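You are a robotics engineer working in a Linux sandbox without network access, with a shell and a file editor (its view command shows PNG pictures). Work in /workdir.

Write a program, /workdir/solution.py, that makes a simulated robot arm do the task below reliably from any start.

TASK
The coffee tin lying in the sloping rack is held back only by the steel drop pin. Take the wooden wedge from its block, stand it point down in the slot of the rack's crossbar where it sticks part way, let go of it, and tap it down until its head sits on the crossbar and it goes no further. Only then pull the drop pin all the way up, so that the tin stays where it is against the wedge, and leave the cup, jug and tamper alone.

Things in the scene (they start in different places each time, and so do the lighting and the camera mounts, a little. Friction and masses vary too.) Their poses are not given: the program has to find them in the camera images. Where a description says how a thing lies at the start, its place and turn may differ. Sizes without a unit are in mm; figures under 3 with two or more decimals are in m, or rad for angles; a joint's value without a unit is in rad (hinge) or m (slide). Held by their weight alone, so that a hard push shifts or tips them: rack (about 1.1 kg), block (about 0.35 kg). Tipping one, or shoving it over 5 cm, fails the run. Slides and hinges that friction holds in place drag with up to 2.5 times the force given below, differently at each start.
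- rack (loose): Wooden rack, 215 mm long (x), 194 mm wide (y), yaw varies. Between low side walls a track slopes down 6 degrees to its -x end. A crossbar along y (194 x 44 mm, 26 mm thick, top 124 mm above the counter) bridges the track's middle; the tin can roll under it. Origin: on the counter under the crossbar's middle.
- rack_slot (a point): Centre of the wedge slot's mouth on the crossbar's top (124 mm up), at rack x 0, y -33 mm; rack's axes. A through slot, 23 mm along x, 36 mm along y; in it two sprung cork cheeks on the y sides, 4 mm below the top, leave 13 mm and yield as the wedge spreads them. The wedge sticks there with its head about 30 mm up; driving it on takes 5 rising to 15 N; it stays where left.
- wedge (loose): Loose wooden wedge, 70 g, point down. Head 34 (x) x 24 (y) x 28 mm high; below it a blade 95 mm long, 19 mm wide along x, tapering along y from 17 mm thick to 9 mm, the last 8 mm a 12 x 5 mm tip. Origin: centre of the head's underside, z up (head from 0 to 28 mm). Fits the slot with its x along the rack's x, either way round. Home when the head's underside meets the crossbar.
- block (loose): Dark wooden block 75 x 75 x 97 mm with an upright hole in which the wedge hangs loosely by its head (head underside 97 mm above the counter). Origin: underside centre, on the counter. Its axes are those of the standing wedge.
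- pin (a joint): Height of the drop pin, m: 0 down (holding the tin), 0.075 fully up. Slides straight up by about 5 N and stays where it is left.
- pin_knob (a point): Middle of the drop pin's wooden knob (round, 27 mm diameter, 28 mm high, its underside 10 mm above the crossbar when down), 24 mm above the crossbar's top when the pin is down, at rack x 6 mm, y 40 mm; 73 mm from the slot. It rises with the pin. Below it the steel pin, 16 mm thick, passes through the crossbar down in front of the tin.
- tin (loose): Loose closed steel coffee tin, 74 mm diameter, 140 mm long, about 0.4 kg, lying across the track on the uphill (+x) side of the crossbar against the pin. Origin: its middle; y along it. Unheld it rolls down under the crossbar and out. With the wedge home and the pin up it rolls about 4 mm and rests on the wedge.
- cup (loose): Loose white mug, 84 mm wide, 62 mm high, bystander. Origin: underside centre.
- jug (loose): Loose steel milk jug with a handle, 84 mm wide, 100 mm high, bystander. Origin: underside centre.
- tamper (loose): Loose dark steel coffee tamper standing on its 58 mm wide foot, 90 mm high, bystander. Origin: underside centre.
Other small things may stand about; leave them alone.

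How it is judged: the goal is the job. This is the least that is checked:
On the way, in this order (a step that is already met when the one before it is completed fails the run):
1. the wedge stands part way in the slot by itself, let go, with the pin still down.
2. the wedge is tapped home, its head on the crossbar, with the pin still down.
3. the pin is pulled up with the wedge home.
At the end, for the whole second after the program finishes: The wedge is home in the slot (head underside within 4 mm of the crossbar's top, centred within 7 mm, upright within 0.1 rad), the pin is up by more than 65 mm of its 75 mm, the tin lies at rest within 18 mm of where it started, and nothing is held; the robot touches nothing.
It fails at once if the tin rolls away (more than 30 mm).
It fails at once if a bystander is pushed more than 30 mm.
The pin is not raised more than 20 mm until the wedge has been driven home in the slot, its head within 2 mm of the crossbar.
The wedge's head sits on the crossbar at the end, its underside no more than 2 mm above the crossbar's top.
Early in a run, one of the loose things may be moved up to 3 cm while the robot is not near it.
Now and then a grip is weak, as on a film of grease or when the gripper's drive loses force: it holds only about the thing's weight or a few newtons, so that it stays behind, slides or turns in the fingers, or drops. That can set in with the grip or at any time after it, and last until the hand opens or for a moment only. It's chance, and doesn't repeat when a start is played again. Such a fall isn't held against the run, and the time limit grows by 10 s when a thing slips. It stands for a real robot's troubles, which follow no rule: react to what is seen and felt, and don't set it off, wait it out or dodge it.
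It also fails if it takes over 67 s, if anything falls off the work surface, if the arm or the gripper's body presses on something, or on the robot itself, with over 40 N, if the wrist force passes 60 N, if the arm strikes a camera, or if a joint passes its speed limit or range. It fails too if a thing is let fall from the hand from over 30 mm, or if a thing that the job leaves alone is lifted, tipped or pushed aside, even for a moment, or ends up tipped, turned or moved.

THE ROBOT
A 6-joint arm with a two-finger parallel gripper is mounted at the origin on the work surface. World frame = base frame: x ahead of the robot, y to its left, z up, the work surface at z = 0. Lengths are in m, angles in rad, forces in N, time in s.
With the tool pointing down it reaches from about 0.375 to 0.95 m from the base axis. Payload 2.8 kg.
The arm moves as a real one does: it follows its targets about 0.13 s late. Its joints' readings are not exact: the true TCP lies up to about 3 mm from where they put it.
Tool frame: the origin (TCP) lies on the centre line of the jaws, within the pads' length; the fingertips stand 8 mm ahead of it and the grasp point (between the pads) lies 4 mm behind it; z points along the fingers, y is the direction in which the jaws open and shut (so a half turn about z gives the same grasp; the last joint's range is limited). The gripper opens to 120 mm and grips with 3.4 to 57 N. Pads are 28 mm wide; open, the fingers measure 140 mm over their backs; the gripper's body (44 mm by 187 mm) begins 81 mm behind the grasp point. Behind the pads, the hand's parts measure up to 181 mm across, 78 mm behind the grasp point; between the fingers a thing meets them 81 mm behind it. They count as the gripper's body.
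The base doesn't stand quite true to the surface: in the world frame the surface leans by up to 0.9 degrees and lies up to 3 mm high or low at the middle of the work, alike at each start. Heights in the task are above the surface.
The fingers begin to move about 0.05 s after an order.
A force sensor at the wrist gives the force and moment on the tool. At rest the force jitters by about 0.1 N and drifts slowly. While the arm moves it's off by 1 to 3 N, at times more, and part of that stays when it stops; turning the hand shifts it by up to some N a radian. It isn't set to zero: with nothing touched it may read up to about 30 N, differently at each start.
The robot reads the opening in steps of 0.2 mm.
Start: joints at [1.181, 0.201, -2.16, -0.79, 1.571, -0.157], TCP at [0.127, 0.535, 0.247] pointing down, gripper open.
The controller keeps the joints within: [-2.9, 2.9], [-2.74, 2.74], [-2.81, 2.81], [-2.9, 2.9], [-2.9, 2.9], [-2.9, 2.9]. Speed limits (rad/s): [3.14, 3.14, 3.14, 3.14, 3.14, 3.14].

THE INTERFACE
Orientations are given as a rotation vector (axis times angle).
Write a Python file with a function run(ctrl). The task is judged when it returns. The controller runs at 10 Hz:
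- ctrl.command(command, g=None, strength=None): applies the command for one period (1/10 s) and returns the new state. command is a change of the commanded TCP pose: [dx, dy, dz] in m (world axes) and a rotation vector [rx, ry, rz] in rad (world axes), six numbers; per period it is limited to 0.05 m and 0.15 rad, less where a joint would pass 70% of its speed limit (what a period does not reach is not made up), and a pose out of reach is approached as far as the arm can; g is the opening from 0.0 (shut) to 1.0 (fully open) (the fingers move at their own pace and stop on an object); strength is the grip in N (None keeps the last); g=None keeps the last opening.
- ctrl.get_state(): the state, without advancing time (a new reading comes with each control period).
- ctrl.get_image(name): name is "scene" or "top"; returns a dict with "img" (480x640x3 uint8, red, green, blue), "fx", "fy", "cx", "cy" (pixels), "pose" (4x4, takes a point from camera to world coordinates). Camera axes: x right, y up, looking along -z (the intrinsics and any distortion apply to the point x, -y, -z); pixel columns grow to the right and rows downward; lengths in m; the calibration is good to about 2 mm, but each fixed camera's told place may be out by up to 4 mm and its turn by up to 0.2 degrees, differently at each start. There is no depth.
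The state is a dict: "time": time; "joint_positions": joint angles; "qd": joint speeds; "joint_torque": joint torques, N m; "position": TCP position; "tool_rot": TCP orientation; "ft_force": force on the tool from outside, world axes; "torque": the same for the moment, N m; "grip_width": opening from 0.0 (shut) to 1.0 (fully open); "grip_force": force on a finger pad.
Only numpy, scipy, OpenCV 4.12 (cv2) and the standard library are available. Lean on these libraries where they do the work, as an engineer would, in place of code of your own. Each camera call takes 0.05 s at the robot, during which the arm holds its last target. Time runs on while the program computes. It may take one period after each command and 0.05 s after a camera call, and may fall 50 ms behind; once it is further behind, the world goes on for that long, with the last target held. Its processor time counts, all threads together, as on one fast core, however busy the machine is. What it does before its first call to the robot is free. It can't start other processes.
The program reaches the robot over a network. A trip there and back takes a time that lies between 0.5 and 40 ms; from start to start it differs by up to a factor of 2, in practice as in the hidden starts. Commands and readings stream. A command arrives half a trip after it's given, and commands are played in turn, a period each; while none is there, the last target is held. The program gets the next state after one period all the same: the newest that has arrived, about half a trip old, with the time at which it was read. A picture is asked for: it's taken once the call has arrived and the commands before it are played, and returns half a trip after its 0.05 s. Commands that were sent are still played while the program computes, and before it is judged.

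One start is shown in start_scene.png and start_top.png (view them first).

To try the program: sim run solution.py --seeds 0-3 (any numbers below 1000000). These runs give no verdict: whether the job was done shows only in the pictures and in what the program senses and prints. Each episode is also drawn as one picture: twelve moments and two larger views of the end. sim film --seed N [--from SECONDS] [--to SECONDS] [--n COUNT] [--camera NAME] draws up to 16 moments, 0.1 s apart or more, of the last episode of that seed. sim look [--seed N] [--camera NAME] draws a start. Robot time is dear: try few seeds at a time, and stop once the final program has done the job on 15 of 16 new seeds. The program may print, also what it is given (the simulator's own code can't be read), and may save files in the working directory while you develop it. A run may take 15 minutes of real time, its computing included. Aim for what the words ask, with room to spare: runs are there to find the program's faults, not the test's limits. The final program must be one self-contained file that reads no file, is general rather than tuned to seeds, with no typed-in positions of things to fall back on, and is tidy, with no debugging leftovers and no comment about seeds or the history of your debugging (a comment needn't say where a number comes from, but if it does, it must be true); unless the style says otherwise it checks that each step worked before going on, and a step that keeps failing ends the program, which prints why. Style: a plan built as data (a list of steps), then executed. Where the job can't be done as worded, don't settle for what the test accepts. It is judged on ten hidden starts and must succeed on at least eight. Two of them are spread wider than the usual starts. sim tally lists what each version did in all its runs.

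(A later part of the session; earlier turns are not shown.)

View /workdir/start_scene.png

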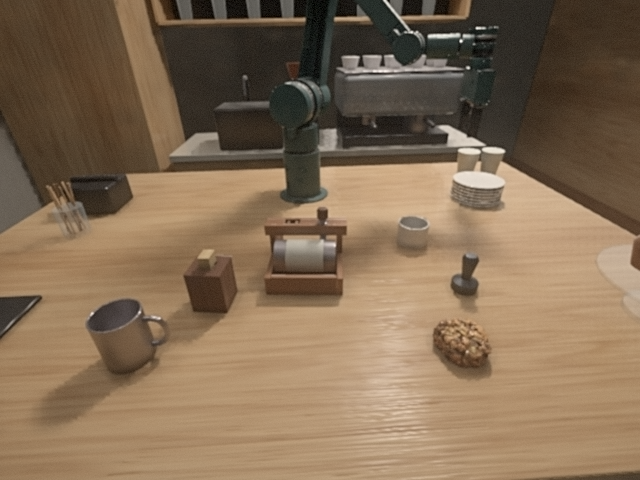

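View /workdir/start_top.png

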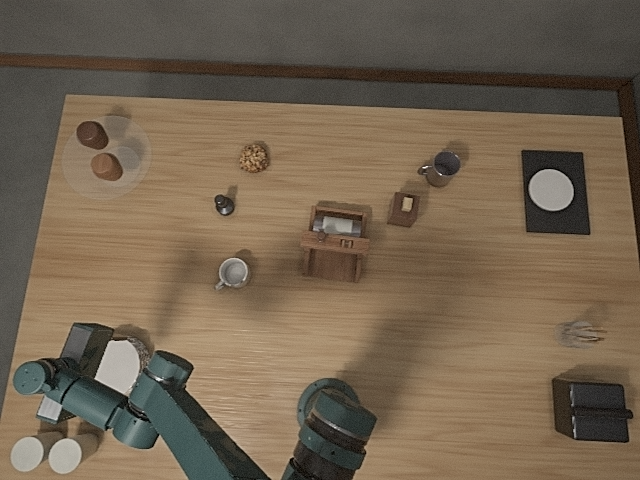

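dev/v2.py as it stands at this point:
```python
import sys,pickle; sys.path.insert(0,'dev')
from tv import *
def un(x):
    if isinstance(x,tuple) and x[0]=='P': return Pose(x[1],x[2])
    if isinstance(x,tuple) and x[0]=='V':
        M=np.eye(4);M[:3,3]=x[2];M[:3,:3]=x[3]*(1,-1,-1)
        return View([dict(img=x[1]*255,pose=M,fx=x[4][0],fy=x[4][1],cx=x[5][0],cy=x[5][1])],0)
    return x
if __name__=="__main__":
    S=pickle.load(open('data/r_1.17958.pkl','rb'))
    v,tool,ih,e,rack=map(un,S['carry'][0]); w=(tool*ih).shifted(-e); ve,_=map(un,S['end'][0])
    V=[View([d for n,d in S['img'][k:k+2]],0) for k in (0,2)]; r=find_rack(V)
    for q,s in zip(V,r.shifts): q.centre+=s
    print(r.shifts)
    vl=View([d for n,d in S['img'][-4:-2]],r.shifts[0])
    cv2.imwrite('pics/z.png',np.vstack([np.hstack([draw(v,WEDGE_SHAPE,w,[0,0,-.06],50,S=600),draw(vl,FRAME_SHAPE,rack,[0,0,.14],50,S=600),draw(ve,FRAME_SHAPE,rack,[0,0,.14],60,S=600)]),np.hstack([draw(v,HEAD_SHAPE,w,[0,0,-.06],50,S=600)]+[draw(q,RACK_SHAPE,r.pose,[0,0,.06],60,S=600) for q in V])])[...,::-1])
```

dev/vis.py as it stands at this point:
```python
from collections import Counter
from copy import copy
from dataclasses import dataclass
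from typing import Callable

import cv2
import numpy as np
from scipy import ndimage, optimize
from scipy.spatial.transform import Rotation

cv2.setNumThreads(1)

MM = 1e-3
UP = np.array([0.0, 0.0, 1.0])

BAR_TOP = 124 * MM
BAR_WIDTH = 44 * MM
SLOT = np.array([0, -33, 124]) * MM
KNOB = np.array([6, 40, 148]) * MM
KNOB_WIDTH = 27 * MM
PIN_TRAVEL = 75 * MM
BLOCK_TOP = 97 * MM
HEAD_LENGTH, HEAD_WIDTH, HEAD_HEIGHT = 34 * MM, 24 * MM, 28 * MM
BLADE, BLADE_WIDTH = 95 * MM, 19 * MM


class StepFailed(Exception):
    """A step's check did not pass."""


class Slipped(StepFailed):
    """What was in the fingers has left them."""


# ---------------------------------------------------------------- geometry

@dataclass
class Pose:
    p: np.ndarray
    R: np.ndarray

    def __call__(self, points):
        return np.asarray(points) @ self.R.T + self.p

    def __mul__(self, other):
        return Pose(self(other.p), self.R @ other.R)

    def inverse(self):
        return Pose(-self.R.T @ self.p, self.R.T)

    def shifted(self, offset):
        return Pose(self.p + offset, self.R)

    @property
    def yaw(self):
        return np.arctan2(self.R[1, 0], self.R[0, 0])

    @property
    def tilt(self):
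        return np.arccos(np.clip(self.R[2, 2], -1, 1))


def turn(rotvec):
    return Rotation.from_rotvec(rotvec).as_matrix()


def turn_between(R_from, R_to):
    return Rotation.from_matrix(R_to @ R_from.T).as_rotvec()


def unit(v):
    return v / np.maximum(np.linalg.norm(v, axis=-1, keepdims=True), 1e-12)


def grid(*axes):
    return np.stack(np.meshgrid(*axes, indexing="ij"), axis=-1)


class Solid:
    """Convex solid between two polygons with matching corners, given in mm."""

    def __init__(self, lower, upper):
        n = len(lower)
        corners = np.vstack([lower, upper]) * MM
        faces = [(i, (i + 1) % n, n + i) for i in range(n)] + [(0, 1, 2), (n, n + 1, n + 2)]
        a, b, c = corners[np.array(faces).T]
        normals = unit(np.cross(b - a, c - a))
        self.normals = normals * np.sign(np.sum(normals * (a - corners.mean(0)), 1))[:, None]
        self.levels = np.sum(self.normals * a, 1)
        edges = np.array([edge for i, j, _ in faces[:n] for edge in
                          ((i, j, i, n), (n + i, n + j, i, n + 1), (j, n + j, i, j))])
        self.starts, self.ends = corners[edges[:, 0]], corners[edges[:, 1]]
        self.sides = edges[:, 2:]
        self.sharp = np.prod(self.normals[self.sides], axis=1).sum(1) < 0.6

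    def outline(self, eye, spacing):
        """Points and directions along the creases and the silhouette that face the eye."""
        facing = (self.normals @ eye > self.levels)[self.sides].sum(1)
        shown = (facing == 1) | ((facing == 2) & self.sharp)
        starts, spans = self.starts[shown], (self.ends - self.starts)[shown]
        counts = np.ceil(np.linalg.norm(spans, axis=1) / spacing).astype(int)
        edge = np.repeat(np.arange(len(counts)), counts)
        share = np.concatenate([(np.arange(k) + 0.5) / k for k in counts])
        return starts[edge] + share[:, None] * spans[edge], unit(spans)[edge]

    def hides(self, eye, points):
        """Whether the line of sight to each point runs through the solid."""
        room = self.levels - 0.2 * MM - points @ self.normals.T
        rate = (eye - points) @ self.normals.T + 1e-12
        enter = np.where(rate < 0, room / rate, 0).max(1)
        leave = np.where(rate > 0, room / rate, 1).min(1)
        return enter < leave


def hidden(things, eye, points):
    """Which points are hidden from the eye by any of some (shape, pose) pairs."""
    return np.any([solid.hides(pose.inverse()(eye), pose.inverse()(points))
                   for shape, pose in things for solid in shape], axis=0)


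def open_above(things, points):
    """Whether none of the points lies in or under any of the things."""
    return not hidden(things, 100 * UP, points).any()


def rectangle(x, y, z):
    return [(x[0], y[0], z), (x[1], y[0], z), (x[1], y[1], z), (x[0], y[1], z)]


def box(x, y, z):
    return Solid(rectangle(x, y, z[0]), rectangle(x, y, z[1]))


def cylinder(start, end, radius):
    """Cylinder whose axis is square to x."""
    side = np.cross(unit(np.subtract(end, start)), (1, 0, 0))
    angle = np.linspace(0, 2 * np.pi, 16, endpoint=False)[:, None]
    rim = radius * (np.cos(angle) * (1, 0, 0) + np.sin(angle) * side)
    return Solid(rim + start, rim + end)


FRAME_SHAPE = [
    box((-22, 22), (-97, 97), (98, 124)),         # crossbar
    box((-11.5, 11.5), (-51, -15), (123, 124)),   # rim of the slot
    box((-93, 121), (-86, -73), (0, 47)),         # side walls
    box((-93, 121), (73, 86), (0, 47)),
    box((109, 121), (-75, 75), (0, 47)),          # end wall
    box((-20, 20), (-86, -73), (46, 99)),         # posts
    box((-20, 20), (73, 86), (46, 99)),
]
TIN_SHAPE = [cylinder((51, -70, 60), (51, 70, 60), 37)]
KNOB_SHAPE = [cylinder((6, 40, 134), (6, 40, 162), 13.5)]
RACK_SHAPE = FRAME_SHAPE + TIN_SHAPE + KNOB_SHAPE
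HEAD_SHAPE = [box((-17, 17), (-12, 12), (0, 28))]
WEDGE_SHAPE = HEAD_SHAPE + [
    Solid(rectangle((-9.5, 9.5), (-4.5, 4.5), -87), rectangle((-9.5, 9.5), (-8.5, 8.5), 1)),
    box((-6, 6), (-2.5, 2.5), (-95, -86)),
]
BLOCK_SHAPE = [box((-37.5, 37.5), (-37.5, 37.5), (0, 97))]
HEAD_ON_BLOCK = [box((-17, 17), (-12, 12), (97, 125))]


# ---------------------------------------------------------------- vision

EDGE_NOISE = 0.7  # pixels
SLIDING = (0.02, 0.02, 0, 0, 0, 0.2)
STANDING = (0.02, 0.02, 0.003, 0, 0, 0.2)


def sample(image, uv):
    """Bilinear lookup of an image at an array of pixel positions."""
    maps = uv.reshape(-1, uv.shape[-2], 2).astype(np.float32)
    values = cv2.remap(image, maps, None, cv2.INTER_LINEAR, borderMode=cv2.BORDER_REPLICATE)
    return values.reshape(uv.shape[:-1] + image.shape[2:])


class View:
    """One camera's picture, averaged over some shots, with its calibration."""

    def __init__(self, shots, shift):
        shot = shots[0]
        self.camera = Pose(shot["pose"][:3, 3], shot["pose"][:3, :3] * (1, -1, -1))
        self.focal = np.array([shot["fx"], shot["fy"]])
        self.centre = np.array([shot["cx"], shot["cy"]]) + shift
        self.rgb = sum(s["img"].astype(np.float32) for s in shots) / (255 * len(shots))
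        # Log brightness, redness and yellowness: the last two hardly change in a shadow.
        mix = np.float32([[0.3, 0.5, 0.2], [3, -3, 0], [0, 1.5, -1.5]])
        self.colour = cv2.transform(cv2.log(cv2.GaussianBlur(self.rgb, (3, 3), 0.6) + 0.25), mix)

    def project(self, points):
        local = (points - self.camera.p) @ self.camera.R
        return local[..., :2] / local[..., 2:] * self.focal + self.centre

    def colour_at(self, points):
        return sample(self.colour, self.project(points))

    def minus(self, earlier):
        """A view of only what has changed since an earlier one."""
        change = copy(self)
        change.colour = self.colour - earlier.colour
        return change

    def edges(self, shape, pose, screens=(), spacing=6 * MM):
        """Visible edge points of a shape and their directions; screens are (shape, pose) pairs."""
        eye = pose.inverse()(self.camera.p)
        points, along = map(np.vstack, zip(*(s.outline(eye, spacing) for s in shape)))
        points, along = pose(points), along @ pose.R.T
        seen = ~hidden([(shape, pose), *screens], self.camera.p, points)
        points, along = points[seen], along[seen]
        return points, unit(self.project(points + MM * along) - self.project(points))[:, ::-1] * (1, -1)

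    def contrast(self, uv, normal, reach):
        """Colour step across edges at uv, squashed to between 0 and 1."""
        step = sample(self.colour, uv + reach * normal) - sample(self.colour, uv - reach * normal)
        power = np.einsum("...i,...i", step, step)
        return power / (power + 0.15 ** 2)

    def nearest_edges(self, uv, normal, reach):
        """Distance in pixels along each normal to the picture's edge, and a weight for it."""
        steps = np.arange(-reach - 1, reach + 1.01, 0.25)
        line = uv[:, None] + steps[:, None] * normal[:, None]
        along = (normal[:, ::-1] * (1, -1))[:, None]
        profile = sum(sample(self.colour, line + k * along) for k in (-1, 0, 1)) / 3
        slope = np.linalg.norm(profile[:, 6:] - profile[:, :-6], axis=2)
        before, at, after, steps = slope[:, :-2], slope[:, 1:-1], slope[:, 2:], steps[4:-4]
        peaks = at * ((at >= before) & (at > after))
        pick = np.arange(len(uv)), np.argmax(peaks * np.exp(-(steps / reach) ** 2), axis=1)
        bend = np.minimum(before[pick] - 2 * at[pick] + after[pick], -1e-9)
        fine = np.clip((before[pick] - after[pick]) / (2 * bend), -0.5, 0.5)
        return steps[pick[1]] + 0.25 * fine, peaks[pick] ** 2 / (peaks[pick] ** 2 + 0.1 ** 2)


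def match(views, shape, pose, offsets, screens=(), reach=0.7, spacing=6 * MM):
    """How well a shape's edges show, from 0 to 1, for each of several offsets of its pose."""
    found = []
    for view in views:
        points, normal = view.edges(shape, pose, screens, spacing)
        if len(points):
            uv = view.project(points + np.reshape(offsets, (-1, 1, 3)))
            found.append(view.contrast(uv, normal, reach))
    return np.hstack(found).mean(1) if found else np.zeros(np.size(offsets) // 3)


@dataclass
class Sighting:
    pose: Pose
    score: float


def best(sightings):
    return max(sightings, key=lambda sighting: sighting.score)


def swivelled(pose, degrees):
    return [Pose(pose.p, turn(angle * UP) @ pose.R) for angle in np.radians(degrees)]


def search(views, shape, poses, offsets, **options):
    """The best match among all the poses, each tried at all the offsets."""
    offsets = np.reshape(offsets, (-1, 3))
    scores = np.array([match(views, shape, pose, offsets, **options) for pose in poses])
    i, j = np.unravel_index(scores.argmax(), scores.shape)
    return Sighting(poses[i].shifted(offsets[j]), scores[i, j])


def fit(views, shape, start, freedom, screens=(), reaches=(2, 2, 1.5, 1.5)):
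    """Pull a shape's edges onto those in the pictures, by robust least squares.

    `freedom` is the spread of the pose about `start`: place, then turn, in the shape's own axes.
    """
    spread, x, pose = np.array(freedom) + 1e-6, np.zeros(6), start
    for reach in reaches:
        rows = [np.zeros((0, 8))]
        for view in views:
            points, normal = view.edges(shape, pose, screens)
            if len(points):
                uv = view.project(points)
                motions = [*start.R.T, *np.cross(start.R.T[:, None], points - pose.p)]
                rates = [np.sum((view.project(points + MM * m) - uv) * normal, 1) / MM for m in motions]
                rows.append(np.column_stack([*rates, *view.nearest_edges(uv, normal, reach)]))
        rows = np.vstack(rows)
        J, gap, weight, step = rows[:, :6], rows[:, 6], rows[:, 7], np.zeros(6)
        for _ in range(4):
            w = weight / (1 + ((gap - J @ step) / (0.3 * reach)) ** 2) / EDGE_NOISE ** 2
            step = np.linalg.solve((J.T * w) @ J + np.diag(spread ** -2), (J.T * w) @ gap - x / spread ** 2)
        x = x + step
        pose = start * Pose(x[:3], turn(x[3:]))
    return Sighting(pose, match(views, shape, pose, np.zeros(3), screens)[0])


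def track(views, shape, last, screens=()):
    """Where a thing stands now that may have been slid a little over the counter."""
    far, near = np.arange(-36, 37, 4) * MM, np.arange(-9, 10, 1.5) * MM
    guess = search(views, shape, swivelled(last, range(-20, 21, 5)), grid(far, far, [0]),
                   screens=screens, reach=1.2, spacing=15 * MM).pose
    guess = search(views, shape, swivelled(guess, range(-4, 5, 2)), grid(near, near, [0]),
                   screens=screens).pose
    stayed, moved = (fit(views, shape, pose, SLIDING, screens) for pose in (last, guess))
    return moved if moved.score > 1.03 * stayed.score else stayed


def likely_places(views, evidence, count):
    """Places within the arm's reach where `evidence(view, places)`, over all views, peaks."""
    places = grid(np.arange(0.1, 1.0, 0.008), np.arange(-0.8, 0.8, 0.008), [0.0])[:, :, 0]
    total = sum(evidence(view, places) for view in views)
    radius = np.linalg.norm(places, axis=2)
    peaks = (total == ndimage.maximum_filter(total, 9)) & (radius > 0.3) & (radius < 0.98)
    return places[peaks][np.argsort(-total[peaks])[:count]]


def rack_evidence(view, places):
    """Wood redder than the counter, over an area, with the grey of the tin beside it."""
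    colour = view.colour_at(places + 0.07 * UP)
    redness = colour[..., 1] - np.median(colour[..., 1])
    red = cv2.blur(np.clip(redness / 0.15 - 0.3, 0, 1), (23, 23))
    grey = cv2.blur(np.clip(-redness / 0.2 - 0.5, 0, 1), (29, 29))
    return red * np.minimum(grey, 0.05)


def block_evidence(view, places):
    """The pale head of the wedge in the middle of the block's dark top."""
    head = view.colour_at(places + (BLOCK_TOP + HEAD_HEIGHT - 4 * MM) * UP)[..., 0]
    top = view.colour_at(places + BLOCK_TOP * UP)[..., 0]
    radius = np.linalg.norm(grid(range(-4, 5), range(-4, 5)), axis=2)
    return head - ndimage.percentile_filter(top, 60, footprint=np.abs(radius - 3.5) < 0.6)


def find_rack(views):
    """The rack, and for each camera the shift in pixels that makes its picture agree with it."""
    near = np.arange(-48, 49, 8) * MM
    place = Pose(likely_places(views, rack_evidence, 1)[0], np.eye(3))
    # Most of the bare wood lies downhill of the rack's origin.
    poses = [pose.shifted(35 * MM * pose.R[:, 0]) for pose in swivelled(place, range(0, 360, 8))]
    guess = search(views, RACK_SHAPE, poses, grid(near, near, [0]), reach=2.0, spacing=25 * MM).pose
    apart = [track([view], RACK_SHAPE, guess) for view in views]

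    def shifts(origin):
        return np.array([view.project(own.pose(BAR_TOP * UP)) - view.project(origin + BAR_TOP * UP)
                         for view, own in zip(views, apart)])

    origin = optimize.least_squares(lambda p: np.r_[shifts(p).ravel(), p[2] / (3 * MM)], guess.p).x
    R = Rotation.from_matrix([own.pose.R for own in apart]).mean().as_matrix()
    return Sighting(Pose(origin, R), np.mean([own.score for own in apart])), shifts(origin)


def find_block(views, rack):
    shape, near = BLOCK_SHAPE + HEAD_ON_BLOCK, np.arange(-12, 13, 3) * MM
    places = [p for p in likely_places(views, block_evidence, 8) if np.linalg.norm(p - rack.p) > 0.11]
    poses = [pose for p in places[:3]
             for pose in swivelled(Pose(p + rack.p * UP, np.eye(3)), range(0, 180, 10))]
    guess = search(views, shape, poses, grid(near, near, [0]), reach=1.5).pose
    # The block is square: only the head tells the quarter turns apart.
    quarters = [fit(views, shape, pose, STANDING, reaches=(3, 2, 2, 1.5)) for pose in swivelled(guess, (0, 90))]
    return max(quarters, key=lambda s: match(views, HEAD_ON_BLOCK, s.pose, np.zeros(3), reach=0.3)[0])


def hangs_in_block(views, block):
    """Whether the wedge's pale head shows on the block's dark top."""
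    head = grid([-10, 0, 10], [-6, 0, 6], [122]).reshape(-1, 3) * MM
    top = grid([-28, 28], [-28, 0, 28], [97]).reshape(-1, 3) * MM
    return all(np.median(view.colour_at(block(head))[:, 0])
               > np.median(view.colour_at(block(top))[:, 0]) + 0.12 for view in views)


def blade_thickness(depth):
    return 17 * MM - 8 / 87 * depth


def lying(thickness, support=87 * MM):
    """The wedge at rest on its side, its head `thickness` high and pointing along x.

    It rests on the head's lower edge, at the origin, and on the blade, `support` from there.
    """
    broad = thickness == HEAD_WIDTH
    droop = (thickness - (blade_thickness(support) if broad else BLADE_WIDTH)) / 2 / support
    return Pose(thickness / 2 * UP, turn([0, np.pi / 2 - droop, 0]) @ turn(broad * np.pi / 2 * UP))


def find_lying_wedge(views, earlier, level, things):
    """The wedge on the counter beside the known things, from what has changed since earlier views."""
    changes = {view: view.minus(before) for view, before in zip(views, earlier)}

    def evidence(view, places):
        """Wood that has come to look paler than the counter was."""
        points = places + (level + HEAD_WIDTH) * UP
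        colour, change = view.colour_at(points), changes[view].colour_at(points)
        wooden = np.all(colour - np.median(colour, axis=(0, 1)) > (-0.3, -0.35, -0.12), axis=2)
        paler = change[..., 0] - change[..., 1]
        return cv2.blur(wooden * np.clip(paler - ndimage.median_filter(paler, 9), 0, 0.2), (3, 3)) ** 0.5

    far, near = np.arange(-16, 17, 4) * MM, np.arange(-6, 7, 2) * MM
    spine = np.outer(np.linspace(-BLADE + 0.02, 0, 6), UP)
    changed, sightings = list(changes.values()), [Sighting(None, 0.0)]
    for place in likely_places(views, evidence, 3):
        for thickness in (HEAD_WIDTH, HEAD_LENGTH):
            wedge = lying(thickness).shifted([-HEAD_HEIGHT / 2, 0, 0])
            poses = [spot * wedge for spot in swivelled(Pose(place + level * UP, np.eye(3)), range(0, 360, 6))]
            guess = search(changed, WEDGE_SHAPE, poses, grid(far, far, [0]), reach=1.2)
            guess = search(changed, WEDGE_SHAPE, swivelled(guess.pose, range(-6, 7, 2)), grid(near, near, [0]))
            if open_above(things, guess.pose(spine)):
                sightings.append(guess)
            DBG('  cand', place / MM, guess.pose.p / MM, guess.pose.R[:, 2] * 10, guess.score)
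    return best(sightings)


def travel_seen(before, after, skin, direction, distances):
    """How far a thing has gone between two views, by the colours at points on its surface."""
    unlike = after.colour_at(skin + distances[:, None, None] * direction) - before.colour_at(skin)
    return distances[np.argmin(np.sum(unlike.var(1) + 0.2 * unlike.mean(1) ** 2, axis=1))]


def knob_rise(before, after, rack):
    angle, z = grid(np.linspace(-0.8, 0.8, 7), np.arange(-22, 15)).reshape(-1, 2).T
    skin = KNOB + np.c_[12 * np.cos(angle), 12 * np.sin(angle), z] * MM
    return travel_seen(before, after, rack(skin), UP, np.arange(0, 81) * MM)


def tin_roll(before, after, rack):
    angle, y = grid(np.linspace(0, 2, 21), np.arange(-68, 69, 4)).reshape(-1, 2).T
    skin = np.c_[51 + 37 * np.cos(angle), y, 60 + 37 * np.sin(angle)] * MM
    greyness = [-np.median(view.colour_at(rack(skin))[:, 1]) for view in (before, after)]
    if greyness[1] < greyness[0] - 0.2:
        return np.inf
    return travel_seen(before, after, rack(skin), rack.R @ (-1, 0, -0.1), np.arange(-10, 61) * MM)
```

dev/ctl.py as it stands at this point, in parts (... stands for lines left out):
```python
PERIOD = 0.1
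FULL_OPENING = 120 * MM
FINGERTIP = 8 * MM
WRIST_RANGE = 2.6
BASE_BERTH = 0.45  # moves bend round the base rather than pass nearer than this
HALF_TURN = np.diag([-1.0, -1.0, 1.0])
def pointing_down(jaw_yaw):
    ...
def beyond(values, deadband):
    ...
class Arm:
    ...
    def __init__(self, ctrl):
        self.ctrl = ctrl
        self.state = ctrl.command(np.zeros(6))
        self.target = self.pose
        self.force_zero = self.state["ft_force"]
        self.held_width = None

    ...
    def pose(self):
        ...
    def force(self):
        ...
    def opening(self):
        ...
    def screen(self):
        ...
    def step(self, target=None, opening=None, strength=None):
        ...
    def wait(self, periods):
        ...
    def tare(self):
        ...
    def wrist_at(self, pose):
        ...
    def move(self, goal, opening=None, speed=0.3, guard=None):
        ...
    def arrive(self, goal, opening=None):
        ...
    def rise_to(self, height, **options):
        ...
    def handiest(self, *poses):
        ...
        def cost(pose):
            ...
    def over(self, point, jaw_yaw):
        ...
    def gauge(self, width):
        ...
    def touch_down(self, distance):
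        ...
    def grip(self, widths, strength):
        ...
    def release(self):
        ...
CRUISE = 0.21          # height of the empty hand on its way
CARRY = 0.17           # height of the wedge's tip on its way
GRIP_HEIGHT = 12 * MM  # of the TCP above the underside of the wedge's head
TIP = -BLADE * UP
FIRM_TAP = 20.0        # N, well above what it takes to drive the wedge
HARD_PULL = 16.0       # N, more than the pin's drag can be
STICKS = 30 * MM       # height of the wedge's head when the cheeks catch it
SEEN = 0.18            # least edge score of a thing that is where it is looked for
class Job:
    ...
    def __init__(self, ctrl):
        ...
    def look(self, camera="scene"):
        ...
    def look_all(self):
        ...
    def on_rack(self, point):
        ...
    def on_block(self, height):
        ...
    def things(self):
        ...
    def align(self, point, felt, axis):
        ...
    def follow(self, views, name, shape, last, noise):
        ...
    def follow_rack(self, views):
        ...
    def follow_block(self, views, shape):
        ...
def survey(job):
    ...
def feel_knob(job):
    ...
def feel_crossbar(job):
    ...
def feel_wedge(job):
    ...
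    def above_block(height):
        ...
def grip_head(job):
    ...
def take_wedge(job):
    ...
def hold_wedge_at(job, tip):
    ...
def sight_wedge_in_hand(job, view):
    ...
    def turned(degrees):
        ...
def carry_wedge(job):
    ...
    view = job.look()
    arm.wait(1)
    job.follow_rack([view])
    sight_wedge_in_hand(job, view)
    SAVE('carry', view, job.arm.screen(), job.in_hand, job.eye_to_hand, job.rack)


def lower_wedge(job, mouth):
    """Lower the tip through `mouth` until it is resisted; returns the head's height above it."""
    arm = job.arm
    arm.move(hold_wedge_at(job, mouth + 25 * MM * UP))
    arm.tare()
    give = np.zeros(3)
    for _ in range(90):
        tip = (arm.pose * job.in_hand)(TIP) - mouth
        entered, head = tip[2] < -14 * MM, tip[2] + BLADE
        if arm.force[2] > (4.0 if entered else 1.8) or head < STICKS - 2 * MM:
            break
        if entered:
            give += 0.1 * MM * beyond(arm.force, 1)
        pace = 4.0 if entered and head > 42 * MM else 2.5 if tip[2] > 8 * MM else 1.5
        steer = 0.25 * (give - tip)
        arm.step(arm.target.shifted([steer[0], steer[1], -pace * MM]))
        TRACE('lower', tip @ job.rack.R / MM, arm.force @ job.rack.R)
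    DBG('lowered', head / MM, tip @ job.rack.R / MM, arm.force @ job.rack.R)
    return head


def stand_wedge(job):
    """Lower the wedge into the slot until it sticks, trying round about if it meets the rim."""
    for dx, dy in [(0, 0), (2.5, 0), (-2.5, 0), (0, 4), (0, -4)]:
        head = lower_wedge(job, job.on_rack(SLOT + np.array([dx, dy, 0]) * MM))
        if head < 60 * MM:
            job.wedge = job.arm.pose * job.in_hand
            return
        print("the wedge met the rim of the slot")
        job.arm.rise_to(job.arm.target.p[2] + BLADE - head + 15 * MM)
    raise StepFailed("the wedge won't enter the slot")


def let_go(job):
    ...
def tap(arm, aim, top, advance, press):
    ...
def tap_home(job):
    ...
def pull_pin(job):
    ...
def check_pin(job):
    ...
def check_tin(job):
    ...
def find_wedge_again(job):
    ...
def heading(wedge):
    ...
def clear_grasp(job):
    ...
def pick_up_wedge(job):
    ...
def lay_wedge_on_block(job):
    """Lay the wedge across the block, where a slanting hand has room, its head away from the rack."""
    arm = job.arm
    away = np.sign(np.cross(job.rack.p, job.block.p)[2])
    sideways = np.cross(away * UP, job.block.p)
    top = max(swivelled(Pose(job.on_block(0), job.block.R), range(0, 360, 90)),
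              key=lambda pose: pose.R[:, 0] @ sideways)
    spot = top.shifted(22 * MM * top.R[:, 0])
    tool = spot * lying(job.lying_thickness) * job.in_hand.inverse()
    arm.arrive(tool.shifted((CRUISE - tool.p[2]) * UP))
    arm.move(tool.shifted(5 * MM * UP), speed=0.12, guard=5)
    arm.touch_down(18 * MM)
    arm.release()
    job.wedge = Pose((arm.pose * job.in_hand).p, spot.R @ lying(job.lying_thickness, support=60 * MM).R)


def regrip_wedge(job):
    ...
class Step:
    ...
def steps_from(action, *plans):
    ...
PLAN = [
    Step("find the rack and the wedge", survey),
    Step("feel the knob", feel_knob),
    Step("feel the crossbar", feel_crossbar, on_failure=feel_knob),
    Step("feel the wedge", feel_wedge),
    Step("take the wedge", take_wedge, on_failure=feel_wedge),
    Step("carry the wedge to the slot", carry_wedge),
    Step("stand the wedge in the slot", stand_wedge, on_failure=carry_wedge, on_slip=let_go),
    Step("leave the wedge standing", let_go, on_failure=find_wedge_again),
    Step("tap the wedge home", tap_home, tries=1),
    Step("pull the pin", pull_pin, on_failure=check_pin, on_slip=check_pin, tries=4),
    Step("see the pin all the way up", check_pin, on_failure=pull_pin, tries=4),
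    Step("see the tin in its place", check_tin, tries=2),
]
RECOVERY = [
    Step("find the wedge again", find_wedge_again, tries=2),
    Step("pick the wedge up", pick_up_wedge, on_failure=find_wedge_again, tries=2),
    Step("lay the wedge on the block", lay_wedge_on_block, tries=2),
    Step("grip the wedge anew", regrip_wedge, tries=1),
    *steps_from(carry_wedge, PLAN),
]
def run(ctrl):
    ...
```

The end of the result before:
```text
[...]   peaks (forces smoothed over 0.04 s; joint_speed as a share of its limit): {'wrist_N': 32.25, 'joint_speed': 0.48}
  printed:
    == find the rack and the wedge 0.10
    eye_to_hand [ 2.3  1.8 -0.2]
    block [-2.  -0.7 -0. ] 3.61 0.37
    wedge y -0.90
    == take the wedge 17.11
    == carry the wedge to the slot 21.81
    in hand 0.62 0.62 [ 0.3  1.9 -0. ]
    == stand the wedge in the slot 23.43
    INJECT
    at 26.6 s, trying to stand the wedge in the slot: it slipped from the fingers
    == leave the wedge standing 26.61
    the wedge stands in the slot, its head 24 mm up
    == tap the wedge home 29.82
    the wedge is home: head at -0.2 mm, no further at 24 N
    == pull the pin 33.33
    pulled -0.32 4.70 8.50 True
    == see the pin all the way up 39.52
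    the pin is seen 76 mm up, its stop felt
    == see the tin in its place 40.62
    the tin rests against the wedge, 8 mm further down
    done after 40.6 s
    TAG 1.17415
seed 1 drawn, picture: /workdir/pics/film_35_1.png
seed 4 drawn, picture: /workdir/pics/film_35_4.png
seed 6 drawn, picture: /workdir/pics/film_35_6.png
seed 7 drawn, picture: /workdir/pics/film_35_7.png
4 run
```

```bash
cd /workdir; python3 - <<'E'
s=open('dev/vis.py').read()
s=s.replace('''    def evidence(view, places):
        """Wood that has come to look paler than the counter was."""''','''    ends = [pose.p for _, pose in things]

    def evidence(view, places):
        """Wood that has come to look paler than the counter was, near the way between the things."""
        detour = sum(np.linalg.norm(places - end, axis=2) for end in ends) - np.linalg.norm(ends[1] - ends[0])''').replace("earlier)}\n\n    ends","earlier)}\n    ends")
s=s.replace("        return cv2.blur(wooden * np.clip(paler - ndimage.median_filter(paler, 9), 0, 0.2), (3, 3)) ** 0.5","        paler = np.clip(paler - ndimage.median_filter(paler, 9), 0, 0.2)\n        return np.sqrt(np.abs(cv2.blur(paler * (wooden & (detour < 0.4)), (3, 3))))")
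s='''"""Wedge the tin in its rack, then pull the drop pin.

The rack and the wedge's block are found by fitting edge models to both cameras. The slot leaves
less play than the cameras and the arm are good for, so the fingers then gauge the knob, the
crossbar and the wedge by touch. PLAN, at the end, lists the steps and where to go on when one's
check fails; RECOVERY lists those for a wedge that has slipped from the fingers.
"""
'''+s
open('dev/vis.py','w').write(s)
s=open('dev/ctl.py').read()
s=s.replace("def lower_wedge(job, mouth):","def lower_wedge(job, mouth, height):").replace("Lower the tip through `mouth` until it is resisted; returns the head's height above it.","Lower the tip from `height` over `mouth` until it is resisted; returns the head's height.").replace("mouth + 25 * MM * UP","mouth + height * UP")
s=s.replace("    for dx, dy in [","    height = 25 * MM\n    for dx, dy in [").replace("0]) * MM))\n        if head < 60","0]) * MM), height)\n        if head < 60")
s=s.replace("        job.arm.rise_to(job.arm.target.p[2] + BLADE - head + 15 * MM)","        height = head - BLADE + 16 * MM\n        job.arm.rise_to(job.arm.pose.p[2] + 16 * MM)")
s=s.replace("arm.move(tool.shifted(5 * MM * UP), speed=0.12, guard=5)\n    arm.touch_down(18 * MM)","arm.move(tool.shifted(10 * MM * UP), speed=0.12, guard=8)\n    arm.touch_down(24 * MM)")
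s=s.replace("        self.state = ctrl.command(np.zeros(6))\n","        self.state = ctrl.command(np.zeros(6))\n")
open('dev/ctl.py','w').write(s)
E
cat > dev/build.sh <<'E'
cat dev/vis.py dev/ctl.py | grep -v -E '^\s*(DBG|TRACE|SAVE)\(' > solution.py
E
sh dev/build.sh; python3 -c "import solution"; awk 'length>110' solution.py; wc -l solution.py; sed -n '/^# -* arm/,$p' solution.py | head -420
python3 - <<'E'
import sys,glob; sys.path.insert(0,'/workdir/dev')
from v2 import *
import vis; vis.DBG=lambda *a:print('%.2f'%a[-1],end=' ')
for f in glob.glob('data/r_*.pkl'):
    S=pickle.load(open(f,'rb'))
    if 'lost' in S:
        a,b,c,d,rack,block=map(un,S['lost'][0]); w=find_lying_wedge([a,b],[c,d],block.p[2],[(RACK_SHAPE,rack),(BLOCK_SHAPE,block)]); print(f,w.pose and w.pose.p*1e3,w.score,hangs_in_block([a,b],block))
E
```

```bash
cd /workdir; sim run solution.py --seeds 100-107
```

```text
    quarters = [fit(views, shape, pose, STANDING, reaches=(3, 2, 2, 1.5)) for pose in swivelled(guess, (0, 90))]
            poses = [spot * wedge for spot in swivelled(Pose(place + level * UP, np.eye(3)), range(0, 360, 6))]
            guess = search(changed, WEDGE_SHAPE, swivelled(guess.pose, range(-6, 7, 2)), grid(near, near, [0]))
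    report = f"the pin is seen {job.pin_height / MM:.0f} mm up, its stop {'' if job.pin_stop_felt else 'not '}felt"
1060 solution.py
# ---------------------------------------------------------------- arm

PERIOD = 0.1
FULL_OPENING = 120 * MM
FINGERTIP = 8 * MM
WRIST_RANGE = 2.6
BASE_BERTH = 0.45  # moves bend round the base rather than pass nearer than this
HALF_TURN = np.diag([-1.0, -1.0, 1.0])


def pointing_down(jaw_yaw):
    """Tool orientation with the fingers down and the jaws opening along the given heading."""
    return turn((jaw_yaw + np.pi / 2) * UP) @ np.diag([1.0, -1.0, -1.0])


def beyond(values, deadband):
    return values - np.clip(values, -deadband, deadband)


class Arm:
    """Absolute moves, guarded moves and gauging on top of the incremental controller."""

    def __init__(self, ctrl):
        self.ctrl = ctrl
        self.state = ctrl.command(np.zeros(6))
        self.target = self.pose
        self.force_zero = self.state["ft_force"]
        self.held_width = None

    @property
    def pose(self):
        return Pose(np.array(self.state["position"]), turn(self.state["tool_rot"]))

    @property
    def force(self):
        return self.state["ft_force"] - self.force_zero

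    @property
    def opening(self):
        return self.state["grip_width"] * FULL_OPENING

    def screen(self):
        """The fingers and the gripper's body, as they stand in the cameras' way."""
        half = self.opening / MM / 2
        return [box((-14, 14), (half, half + 12), (-85, 8)), box((-14, 14), (-half - 12, -half), (-85, 8)),
                box((-22, 22), (-94, 94), (-170, -85))], self.pose

    def step(self, target=None, opening=None, strength=None):
        target = target or self.target
        change = np.r_[target.p - self.target.p, turn_between(self.target.R, target.R)]
        g = None if opening is None else float(np.clip(opening / FULL_OPENING, 0, 1))
        self.state, self.target = self.ctrl.command(change, g, strength), target
        if self.held_width and self.opening < self.held_width / 2:
            self.held_width = None
            raise Slipped("it slipped from the fingers")

    def wait(self, periods):
        for _ in range(periods):
            self.step()

    def tare(self):
        readings = []
        for _ in range(3):
            self.step()
            readings.append(self.state["ft_force"])
        self.force_zero = np.mean(readings, axis=0)

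    def wrist_at(self, pose):
        """The turn about the vertical that leads to a tool pose, and the last joint's angle there."""
        now = self.pose
        swing = np.arctan2(pose.p[1], pose.p[0]) - np.arctan2(now.p[1], now.p[0])
        spin = np.angle(complex(*pose.R[:2, 1]) / complex(*now.R[:2, 1]))
        return spin, self.state["joint_positions"][5] + swing - spin

    def move(self, goal, opening=None, speed=0.3, guard=None):
        """Eased move at a mean speed; backs off if pushed up by over `guard` newtons."""
        start, rest = self.target, self.force[2]
        span, spin = goal.p - start.p, turn_between(start.R, goal.R)
        if abs(self.wrist_at(goal)[1]) > np.pi:
            spin -= 2 * np.pi * unit(spin)  # the long way round keeps the last joint in range
        nearest = min(np.linalg.norm(start.p[:2]), np.linalg.norm(goal.p[:2]), BASE_BERTH)
        length = np.linalg.norm(span)
        duration = max(length / speed, 2 * length ** 0.5, np.linalg.norm(spin) / 0.95, PERIOD)
        for u in np.linspace(0, 1, int(np.ceil(duration / PERIOD)) + 1)[1:]:
            share = u * u * (3 - 2 * u)
            point = start.p + share * span
            point[:2] *= max(1, nearest / np.linalg.norm(point[:2]))
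            self.step(Pose(point, turn(share * spin) @ start.R), opening)
            if guard and self.force[2] - rest > guard:
                self.move(start)
                raise StepFailed("the hand met something on its way down")

    def arrive(self, goal, opening=None):
        """Move in free space, and make up whatever the controller cut short."""
        for _ in range(3):
            self.move(goal, opening)
            for _ in range(6):
                self.step()
                if (np.linalg.norm(self.pose.p - goal.p) < 4 * MM
                        and np.linalg.norm(turn_between(self.pose.R, goal.R)) < 0.015):
                    return
            self.target = self.pose
        raise StepFailed("the arm can't reach the place")

    def rise_to(self, height, **options):
        if height > self.target.p[2]:
            self.move(self.target.shifted((height - self.target.p[2]) * UP), **options)

    def handiest(self, *poses):
        """Of tool poses that serve alike, the nearest one that the last joint can reach."""
        def cost(pose):
            spin, wrist = self.wrist_at(pose)
            return abs(wrist) > WRIST_RANGE, abs(spin) + 0.2 * abs(wrist)
        return min(poses, key=cost)

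    def over(self, point, jaw_yaw):
        """The handiest downward tool pose at a point."""
        return self.handiest(*(Pose(point, pointing_down(jaw_yaw + flip)) for flip in (0, np.pi)))

    def gauge(self, width):
        """Close the jaws slowly about a thing until one touches; returns the thing's middle."""
        self.step(opening=width + 18 * MM, strength=4)
        self.tare()
        for opening in np.arange(width + 16 * MM, width - 6 * MM, -2 * MM):
            self.step(opening=opening)
            jaw, gap = self.pose.R[:, 1], (self.opening - width) / 2
            push = self.force @ jaw
            if self.state["grip_force"] > 0.3 and (abs(push) > 1.0 or abs(gap) < 0.4 * MM):
                middle = self.pose.p + np.sign(push) * gap * jaw
                self.step(opening=width + 30 * MM)
                return middle
        raise StepFailed("the fingers found nothing between them")

    def touch_down(self, distance):
        """Creep down until something is touched; returns the fingertips' height."""
        self.tare()
        for _ in range(round(distance / MM)):
            self.step(self.target.shifted(-MM * UP))
            if self.force[2] > 2.5:
                return self.pose.p[2] - FINGERTIP
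        raise StepFailed("the hand found nothing below it")

    def grip(self, widths, strength):
        """Close gently on a thing that has one of the given widths, and check that it is firmly held."""
        widths = np.atleast_1d(widths)
        for opening in np.arange(widths.max() + 12 * MM, widths.min() - MM, -4 * MM):
            self.step(opening=opening, strength=strength)
        self.step(opening=0)
        self.wait(2)
        width = float(widths[np.argmin(np.abs(widths - self.opening))])
        if abs(self.opening - width) > 3 * MM or self.state["grip_force"] < strength / 2:
            why = f"poor grip, {self.opening / MM:.0f} mm wide at {self.state['grip_force']:.0f} N"
            self.release()
            raise StepFailed(why)
        self.held_width = width
        return width

    def release(self):
        self.held_width = None
        self.step(opening=HEAD_LENGTH + 22 * MM)
        self.wait(2)


# ---------------------------------------------------------------- the job

CRUISE = 0.21          # height of the empty hand on its way
CARRY = 0.17           # height of the wedge's tip on its way
GRIP_HEIGHT = 12 * MM  # of the TCP above the underside of the wedge's head
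TIP = -BLADE * UP
FIRM_TAP = 20.0        # N, well above what it takes to drive the wedge
HARD_PULL = 16.0       # N, more than the pin's drag can be
STICKS = 30 * MM       # height of the wedge's head when the cheeks catch it
SEEN = 0.18            # least edge score of a thing that is where it is looked for


class Job:
    """What is known of the scene. `rack` and `block` are poses as the cameras have them."""

    def __init__(self, ctrl):
        self.ctrl = ctrl
        self.arm = Arm(ctrl)
        self.shifts = {"scene": np.zeros(2), "top": np.zeros(2)}
        self.eye_to_hand = np.zeros(3)  # from where a thing is seen to where the arm feels it
        self.first_views = self.pin_down_view = None
        self.rack = self.block = None
        self.wedge = None               # pose of the resting wedge, for the arm
        self.in_hand = None             # pose of the held wedge in the tool frame
        self.lying_thickness = None     # height of the dropped wedge's head as it lies
        self.regripped = False
        self.pin_height = 0.0
        self.pin_stop_felt = False

    def look(self, camera="scene"):
        return View([self.ctrl.get_image(camera) for _ in range(2)], self.shifts[camera])

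    def look_all(self):
        return [self.look(camera) for camera in self.shifts]

    def on_rack(self, point):
        return self.rack(point) + self.eye_to_hand

    def on_block(self, height):
        return self.block((BLOCK_TOP + height) * UP) + self.eye_to_hand

    def things(self):
        return [(RACK_SHAPE, self.rack), (BLOCK_SHAPE, self.block)]

    def align(self, point, felt, axis):
        """Take in that a point of the rack was felt at a place, along one axis."""
        self.eye_to_hand = self.eye_to_hand + axis * ((felt - self.on_rack(point)) @ axis)

    def follow(self, views, name, shape, last, noise):
        """The pose of a thing, updated if it has been moved by more than the camera's noise."""
        found = track(views, shape, last, [self.arm.screen()])
        if found.score < SEEN:
            raise StepFailed(f"lost sight of the {name}")
        corners = shape[0].starts
        moved = np.linalg.norm(found.pose(corners) - last(corners), axis=1).mean()
        if moved < noise:
            return last
        print(f"the {name} has moved {moved / MM:.0f} mm")
        return found.pose

    def follow_rack(self, views):
        self.rack = self.follow(views, "rack", RACK_SHAPE, self.rack, 2 * MM)

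    def follow_block(self, views, shape):
        self.block = self.follow(views, "block", shape, self.block, 5 * MM)


def survey(job):
    views = job.look_all()
    rack, shifts = find_rack(views)
    if rack.score < SEEN or np.abs(shifts).max() > 4:
        raise StepFailed("can't make out the rack")
    for camera, view, shift in zip(job.shifts, views, shifts):
        job.shifts[camera] += shift
        view.centre += shift
    block = find_block(views, rack.pose)
    if block.score < SEEN or not hangs_in_block(views, block.pose):
        raise StepFailed("can't make out the wedge in its block")
    job.first_views, job.block = views, block.pose
    # From here on the arm hides the rack from above, so it is followed in the scene view.
    job.rack = track(views[:1], RACK_SHAPE, rack.pose).pose
    job.arm.wait(1)
    job.arm.target = job.arm.pose


def feel_knob(job):
    """Find the rack along its y by touching the knob."""
    arm = job.arm
    arm.rise_to(CRUISE)
    arm.arrive(arm.over(job.on_rack(KNOB + 0.05 * UP), job.rack.yaw + np.pi / 2), KNOB_WIDTH + 36 * MM)
    job.follow_rack([job.look()])
    arm.move(arm.over(job.on_rack(KNOB + 0.035 * UP), job.rack.yaw + np.pi / 2))
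    arm.move(Pose(job.on_rack(KNOB + 3 * MM * UP), arm.target.R), guard=8)
    job.align(KNOB, arm.gauge(KNOB_WIDTH), job.rack.R[:, 1])


def feel_crossbar(job):
    """Find the slot along the rack's x and z by touching the crossbar's side and top."""
    arm = job.arm
    arm.rise_to(job.on_rack(KNOB)[2] + 35 * MM)
    arm.arrive(arm.over(job.on_rack(SLOT + 0.05 * UP), job.rack.yaw), BAR_WIDTH + 30 * MM)
    arm.move(Pose(job.on_rack(SLOT - 3 * MM * UP), arm.target.R), guard=8)
    job.align(SLOT, arm.gauge(BAR_WIDTH), job.rack.R[:, 0])
    arm.move(Pose(job.on_rack(SLOT + 28 * MM * UP), arm.target.R))
    arm.wait(1)
    arm.step(opening=27 * MM, strength=30)
    arm.move(arm.target.shifted(-10 * MM * UP))
    job.align(SLOT, arm.touch_down(22 * MM) * UP, UP)
    arm.rise_to(CRUISE)
    if np.linalg.norm(job.eye_to_hand) > 18 * MM:
        job.eye_to_hand = np.zeros(3)
        raise StepFailed("touch and sight disagree about the rack")


def feel_wedge(job):
    """Find the wedge along its y, the one direction in which the grip will not centre it."""
    arm = job.arm

    def above_block(height):
        return arm.over(job.on_block(height), job.block.yaw + np.pi / 2)

    arm.rise_to(CRUISE)
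    arm.arrive(above_block(0.09), HEAD_WIDTH + 36 * MM)
    job.follow_block([job.look()], BLOCK_SHAPE + HEAD_ON_BLOCK)
    arm.move(above_block(0.05))
    arm.move(above_block(GRIP_HEIGHT + 4 * MM), guard=8)
    seen, across = job.on_block(0), job.block.R[:, 1]
    job.wedge = Pose(seen + across * ((arm.gauge(HEAD_WIDTH) - seen) @ across), job.block.R)


def grip_head(job):
    """Grip the resting wedge by its head, which centres it between the pads."""
    arm = job.arm
    lengthwise = abs(arm.pose.R[:, 1] @ job.wedge.R[:, 0]) > 0.7
    arm.grip(HEAD_LENGTH if lengthwise else HEAD_WIDTH, 35)
    job.in_hand = arm.pose.inverse() * job.wedge
    job.in_hand.p[1] = 0


def take_wedge(job):
    arm = job.arm
    hover = job.wedge((HEAD_HEIGHT + 22 * MM) * UP)
    arm.rise_to(hover[2])
    arm.arrive(arm.over(hover, job.wedge.yaw), HEAD_LENGTH + 26 * MM)
    arm.move(Pose(job.wedge(GRIP_HEIGHT * UP), arm.target.R), speed=0.07, guard=8)
    grip_head(job)
    job.regripped = False
    arm.rise_to(CARRY + BLADE + GRIP_HEIGHT, speed=0.14)


def hold_wedge_at(job, tip):
    """The handiest tool pose that holds the wedge upright and in line with the slot."""
    poses = [Pose(tip - R @ TIP, R) * job.in_hand.inverse() for R in (job.rack.R, job.rack.R @ HALF_TURN)]
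    # A hand that slants away from the base would bring the wrist down on the counter.
    return job.arm.handiest(*(pose for pose in poses if pose.R[:2, 2] @ unit(tip[:2]) < 0.4))


def sight_wedge_in_hand(job, view):
    """Look whether the wedge has turned between the pads, and take that in."""
    tool, screens = job.arm.pose.shifted(-job.eye_to_hand), [job.arm.screen()]
    slides = np.outer(np.arange(-12, 7, 3) * MM, UP)

    def turned(degrees):
        poses = [tool * Pose(np.zeros(3), turn([0, angle, 0])) * job.in_hand for angle in np.radians(degrees)]
        return search([view], WEDGE_SHAPE, poses, slides, screens=screens, spacing=4 * MM)

    little, much = turned(range(-2, 3)), turned(range(-30, 31))
    seen_sideways = abs(tool.R[:, 1] @ job.rack.R[:, 0]) > 0.7
    if seen_sideways and much.score > max(SEEN, (1.0 if job.regripped else 1.5) * little.score):
        print("the wedge sits askew in the fingers")
        job.in_hand = tool.inverse() * much.pose


def carry_wedge(job):
    arm = job.arm
    arm.arrive(hold_wedge_at(job, job.on_rack(SLOT + (CARRY - BAR_TOP) * UP)))
    arm.wait(1)
    view = job.look()
    arm.wait(1)
    job.follow_rack([view])
    sight_wedge_in_hand(job, view)


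def lower_wedge(job, mouth, height):
    """Lower the tip from `height` over `mouth` until it is resisted; returns the head's height."""
    arm = job.arm
    arm.move(hold_wedge_at(job, mouth + height * UP))
    arm.tare()
    give = np.zeros(3)
    for _ in range(90):
        tip = (arm.pose * job.in_hand)(TIP) - mouth
        entered, head = tip[2] < -14 * MM, tip[2] + BLADE
        if arm.force[2] > (4.0 if entered else 1.8) or head < STICKS - 2 * MM:
            break
        if entered:
            give += 0.1 * MM * beyond(arm.force, 1)
        pace = 4.0 if entered and head > 42 * MM else 2.5 if tip[2] > 8 * MM else 1.5
        steer = 0.25 * (give - tip)
        arm.step(arm.target.shifted([steer[0], steer[1], -pace * MM]))
    return head


def stand_wedge(job):
    """Lower the wedge into the slot until it sticks, trying round about if it meets the rim."""
    height = 25 * MM
    for dx, dy in [(0, 0), (2.5, 0), (-2.5, 0), (0, 4), (0, -4)]:
        head = lower_wedge(job, job.on_rack(SLOT + np.array([dx, dy, 0]) * MM), height)
        if head < 60 * MM:
            job.wedge = job.arm.pose * job.in_hand
            return
        print("the wedge met the rim of the slot")
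        height = head - BLADE + 16 * MM
        job.arm.rise_to(job.arm.pose.p[2] + 16 * MM)
    raise StepFailed("the wedge won't enter the slot")


def let_go(job):
    """Let go, and feel with the shut fingertips that the wedge stands by itself."""
    arm = job.arm
    aim = job.on_rack(SLOT + HEAD_HEIGHT * UP)
    expected = max(job.wedge.p[2] + HEAD_HEIGHT - aim[2], STICKS)
    hover = aim + (expected + FINGERTIP + 18 * MM) * UP
    arm.release()
    arm.rise_to(hover[2])
    arm.arrive(arm.over(hover, job.rack.yaw))
    arm.step(opening=0, strength=40)
    job.pin_down_view = job.look()
    arm.move(arm.target.shifted(-13 * MM * UP))
    height = arm.touch_down(expected + 10 * MM) - aim[2]
    arm.rise_to(arm.target.p[2] + 8 * MM)
    job.wedge = Pose(job.on_rack(SLOT + height * UP), job.rack.R)
    print(f"the wedge stands in the slot, its head {height / MM:.0f} mm up")


def tap(arm, aim, top, advance, press):
    """One blow on a thing at height `top`, to drive it by `advance` and strain the arm by `press`.

    Returns how low the fingertips got and the peak force. The arm gives upward and outward
    under load, so the blow is aimed a little inward.
    """
    contact = aim.shifted((top + FINGERTIP - aim.p[2]) * UP)
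    stroke = -0.4 * press * unit(aim.p * (1, 1, 0)) - (advance + press) * UP
    lowest, peak = np.inf, 0.0
    for share in (0.3, 0.7, 1, 1, 0, 0, 0):
        striking = share > 0 and peak < FIRM_TAP + 4
        arm.step(contact.shifted(share * stroke if striking else (lowest - top + 5 * MM) * UP))
        lowest, peak = min(lowest, arm.pose.p[2] - FINGERTIP), max(peak, arm.force[2])
    return lowest, peak


def tap_home(job):
    """Tap the head until it is on the crossbar and a firm tap gains nothing."""
    aim = job.arm.over(job.on_rack(SLOT + HEAD_HEIGHT * UP), job.rack.yaw)
    home, top, press = aim.p[2], job.wedge.p[2] + HEAD_HEIGHT, 6.5 * MM
    for _ in range(18):
        lowest, peak = tap(job.arm, aim, top, np.clip(1.5 * (top - home), 0, 6 * MM), press)
        gain, top = top - lowest, lowest
0.24 0.25 0.07 0.06 0.19 0.21 data/r_1.19946.pkl [356.3 160.9  18. ] 0.2066739 True
0.40 0.31 0.22 0.24 0.22 0.26 data/r_1.19581.pkl [ 531.2 -117.7   13. ] 0.4028787 False
0.38 0.29 0.34 0.34 0.18 0.21 data/r_1.21152.pkl [427.5 -91.9  11.8] 0.38079926 False
0.33 0.26 0.21 0.21 0.13 0.14 data/r_1.18073.pkl [529.8 -91.3  12.2] 0.33241454 False
0.30 0.22 0.10 0.10 0.19 0.17 data/r_1.18130.pkl [626.3  75.2   7.8] 0.29759097 False
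0.28 0.21 0.13 0.14 0.14 0.13 data/r_1.18488.pkl [ 563.  -174.1   12.4] 0.28210393 False
```

```text
seed 100: ran (45.11 s, 0.94 s of it while the program computed)
  peaks (forces smoothed over 0.04 s; joint_speed as a share of its limit): {'wrist_N': 21.44, 'joint_speed': 0.47}
  printed:
    the wedge stands in the slot, its head 28 mm up
    the wedge is home: head at -0.2 mm, no further at 20 N
    the pin is seen 76 mm up, its stop felt
    the tin rests against the wedge, 6 mm further down
    done after 43.6 s
seed 101: ran (46.53 s, 0.8 s of it while the program computed)
  peaks (forces smoothed over 0.04 s; joint_speed as a share of its limit): {'wrist_N': 21.31, 'joint_speed': 0.44}
  printed:
    the wedge stands in the slot, its head 28 mm up
    the wedge is home: head at -0.2 mm, no further at 20 N
    the pin is seen 76 mm up, its stop felt
    the tin rests against the wedge, 6 mm further down
    done after 45.0 s
seed 102: ran (47.51 s, 0.87 s of it while the program computed)
  peaks (forces smoothed over 0.04 s; joint_speed as a share of its limit): {'wrist_N': 22.01, 'joint_speed': 0.55}
  printed:
    the wedge stands in the slot, its head 29 mm up
    the wedge is home: head at -0.2 mm, no further at 21 N
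    the pin is seen 74 mm up, its stop felt
    the tin rests against the wedge, 5 mm further down
    done after 46.0 s
seed 103: ran (43.88 s, 0.91 s of it while the program computed)
  peaks (forces smoothed over 0.04 s; joint_speed as a share of its limit): {'wrist_N': 25.56, 'joint_speed': 0.59}
  printed:
    the wedge stands in the slot, its head 27 mm up
    the wedge is home: head at -0.2 mm, no further at 21 N
    the pin is seen 75 mm up, its stop felt
    the tin rests against the wedge, 5 mm further down
    done after 42.3 s
seed 104: ran (45.05 s, 0.9 s of it while the program computed)
  peaks (forces smoothed over 0.04 s; joint_speed as a share of its limit): {'wrist_N': 23.77, 'joint_speed': 0.47}
  printed:
    the block has moved 5 mm
    the wedge stands in the slot, its head 27 mm up
    the wedge is home: head at -0.2 mm, no further at 22 N
    the pin is seen 75 mm up, its stop felt
    the tin rests against the wedge, 6 mm further down
    done after 43.5 s
seed 105: ran (45.29 s, 0.91 s of it while the program computed)
  peaks (forces smoothed over 0.04 s; joint_speed as a share of its limit): {'wrist_N': 21.42, 'joint_speed': 0.47}
  printed:
    the wedge stands in the slot, its head 28 mm up
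    the wedge is home: head at -0.3 mm, no further at 20 N
    the pin is seen 78 mm up, its stop felt
    the tin rests against the wedge, 7 mm further down
    done after 43.7 s
seed 106: ran (62.98 s, 0.9 s of it while the program computed)
  peaks (forces smoothed over 0.04 s; joint_speed as a share of its limit): {'wrist_N': 22.83, 'joint_speed': 0.47}
  printed:
    at 20.6 s, trying to take the wedge: poor grip, 34 mm wide at 8 N
    the block has moved 6 mm
    at 29.5 s, trying to take the wedge: poor grip, 34 mm wide at 11 N
    the wedge stands in the slot, its head 28 mm up
    the wedge is home: head at -0.3 mm, no further at 21 N
    the pin is seen 76 mm up, its stop felt
    the tin rests against the wedge, 5 mm further down
    done after 61.4 s
seed 107: ran (43.48 s, 0.91 s of it while the program computed)
  peaks (forces smoothed over 0.04 s; joint_speed as a share of its limit): {'wrist_N': 29.1, 'joint_speed': 0.54}
  printed:
    the wedge stands in the slot, its head 27 mm up
    the wedge is home: head at -0.2 mm, no further at 27 N
    the pin is seen 74 mm up, its stop felt
    the tin rests against the wedge, 7 mm further down
    done after 41.9 s
seed 100 drawn, picture: /workdir/pics/film_43_100.png
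seed 101 drawn, picture: /workdir/pics/film_43_101.png
seed 102 drawn, picture: /workdir/pics/film_43_102.png
seed 103 drawn, picture: /workdir/pics/film_43_103.png
seed 104 drawn, picture: /workdir/pics/film_43_104.png
seed 105 drawn, picture: /workdir/pics/film_43_105.png
seed 106 drawn, picture: /workdir/pics/film_43_106.png
seed 107 drawn, picture: /workdir/pics/film_43_107.png
8 run
```

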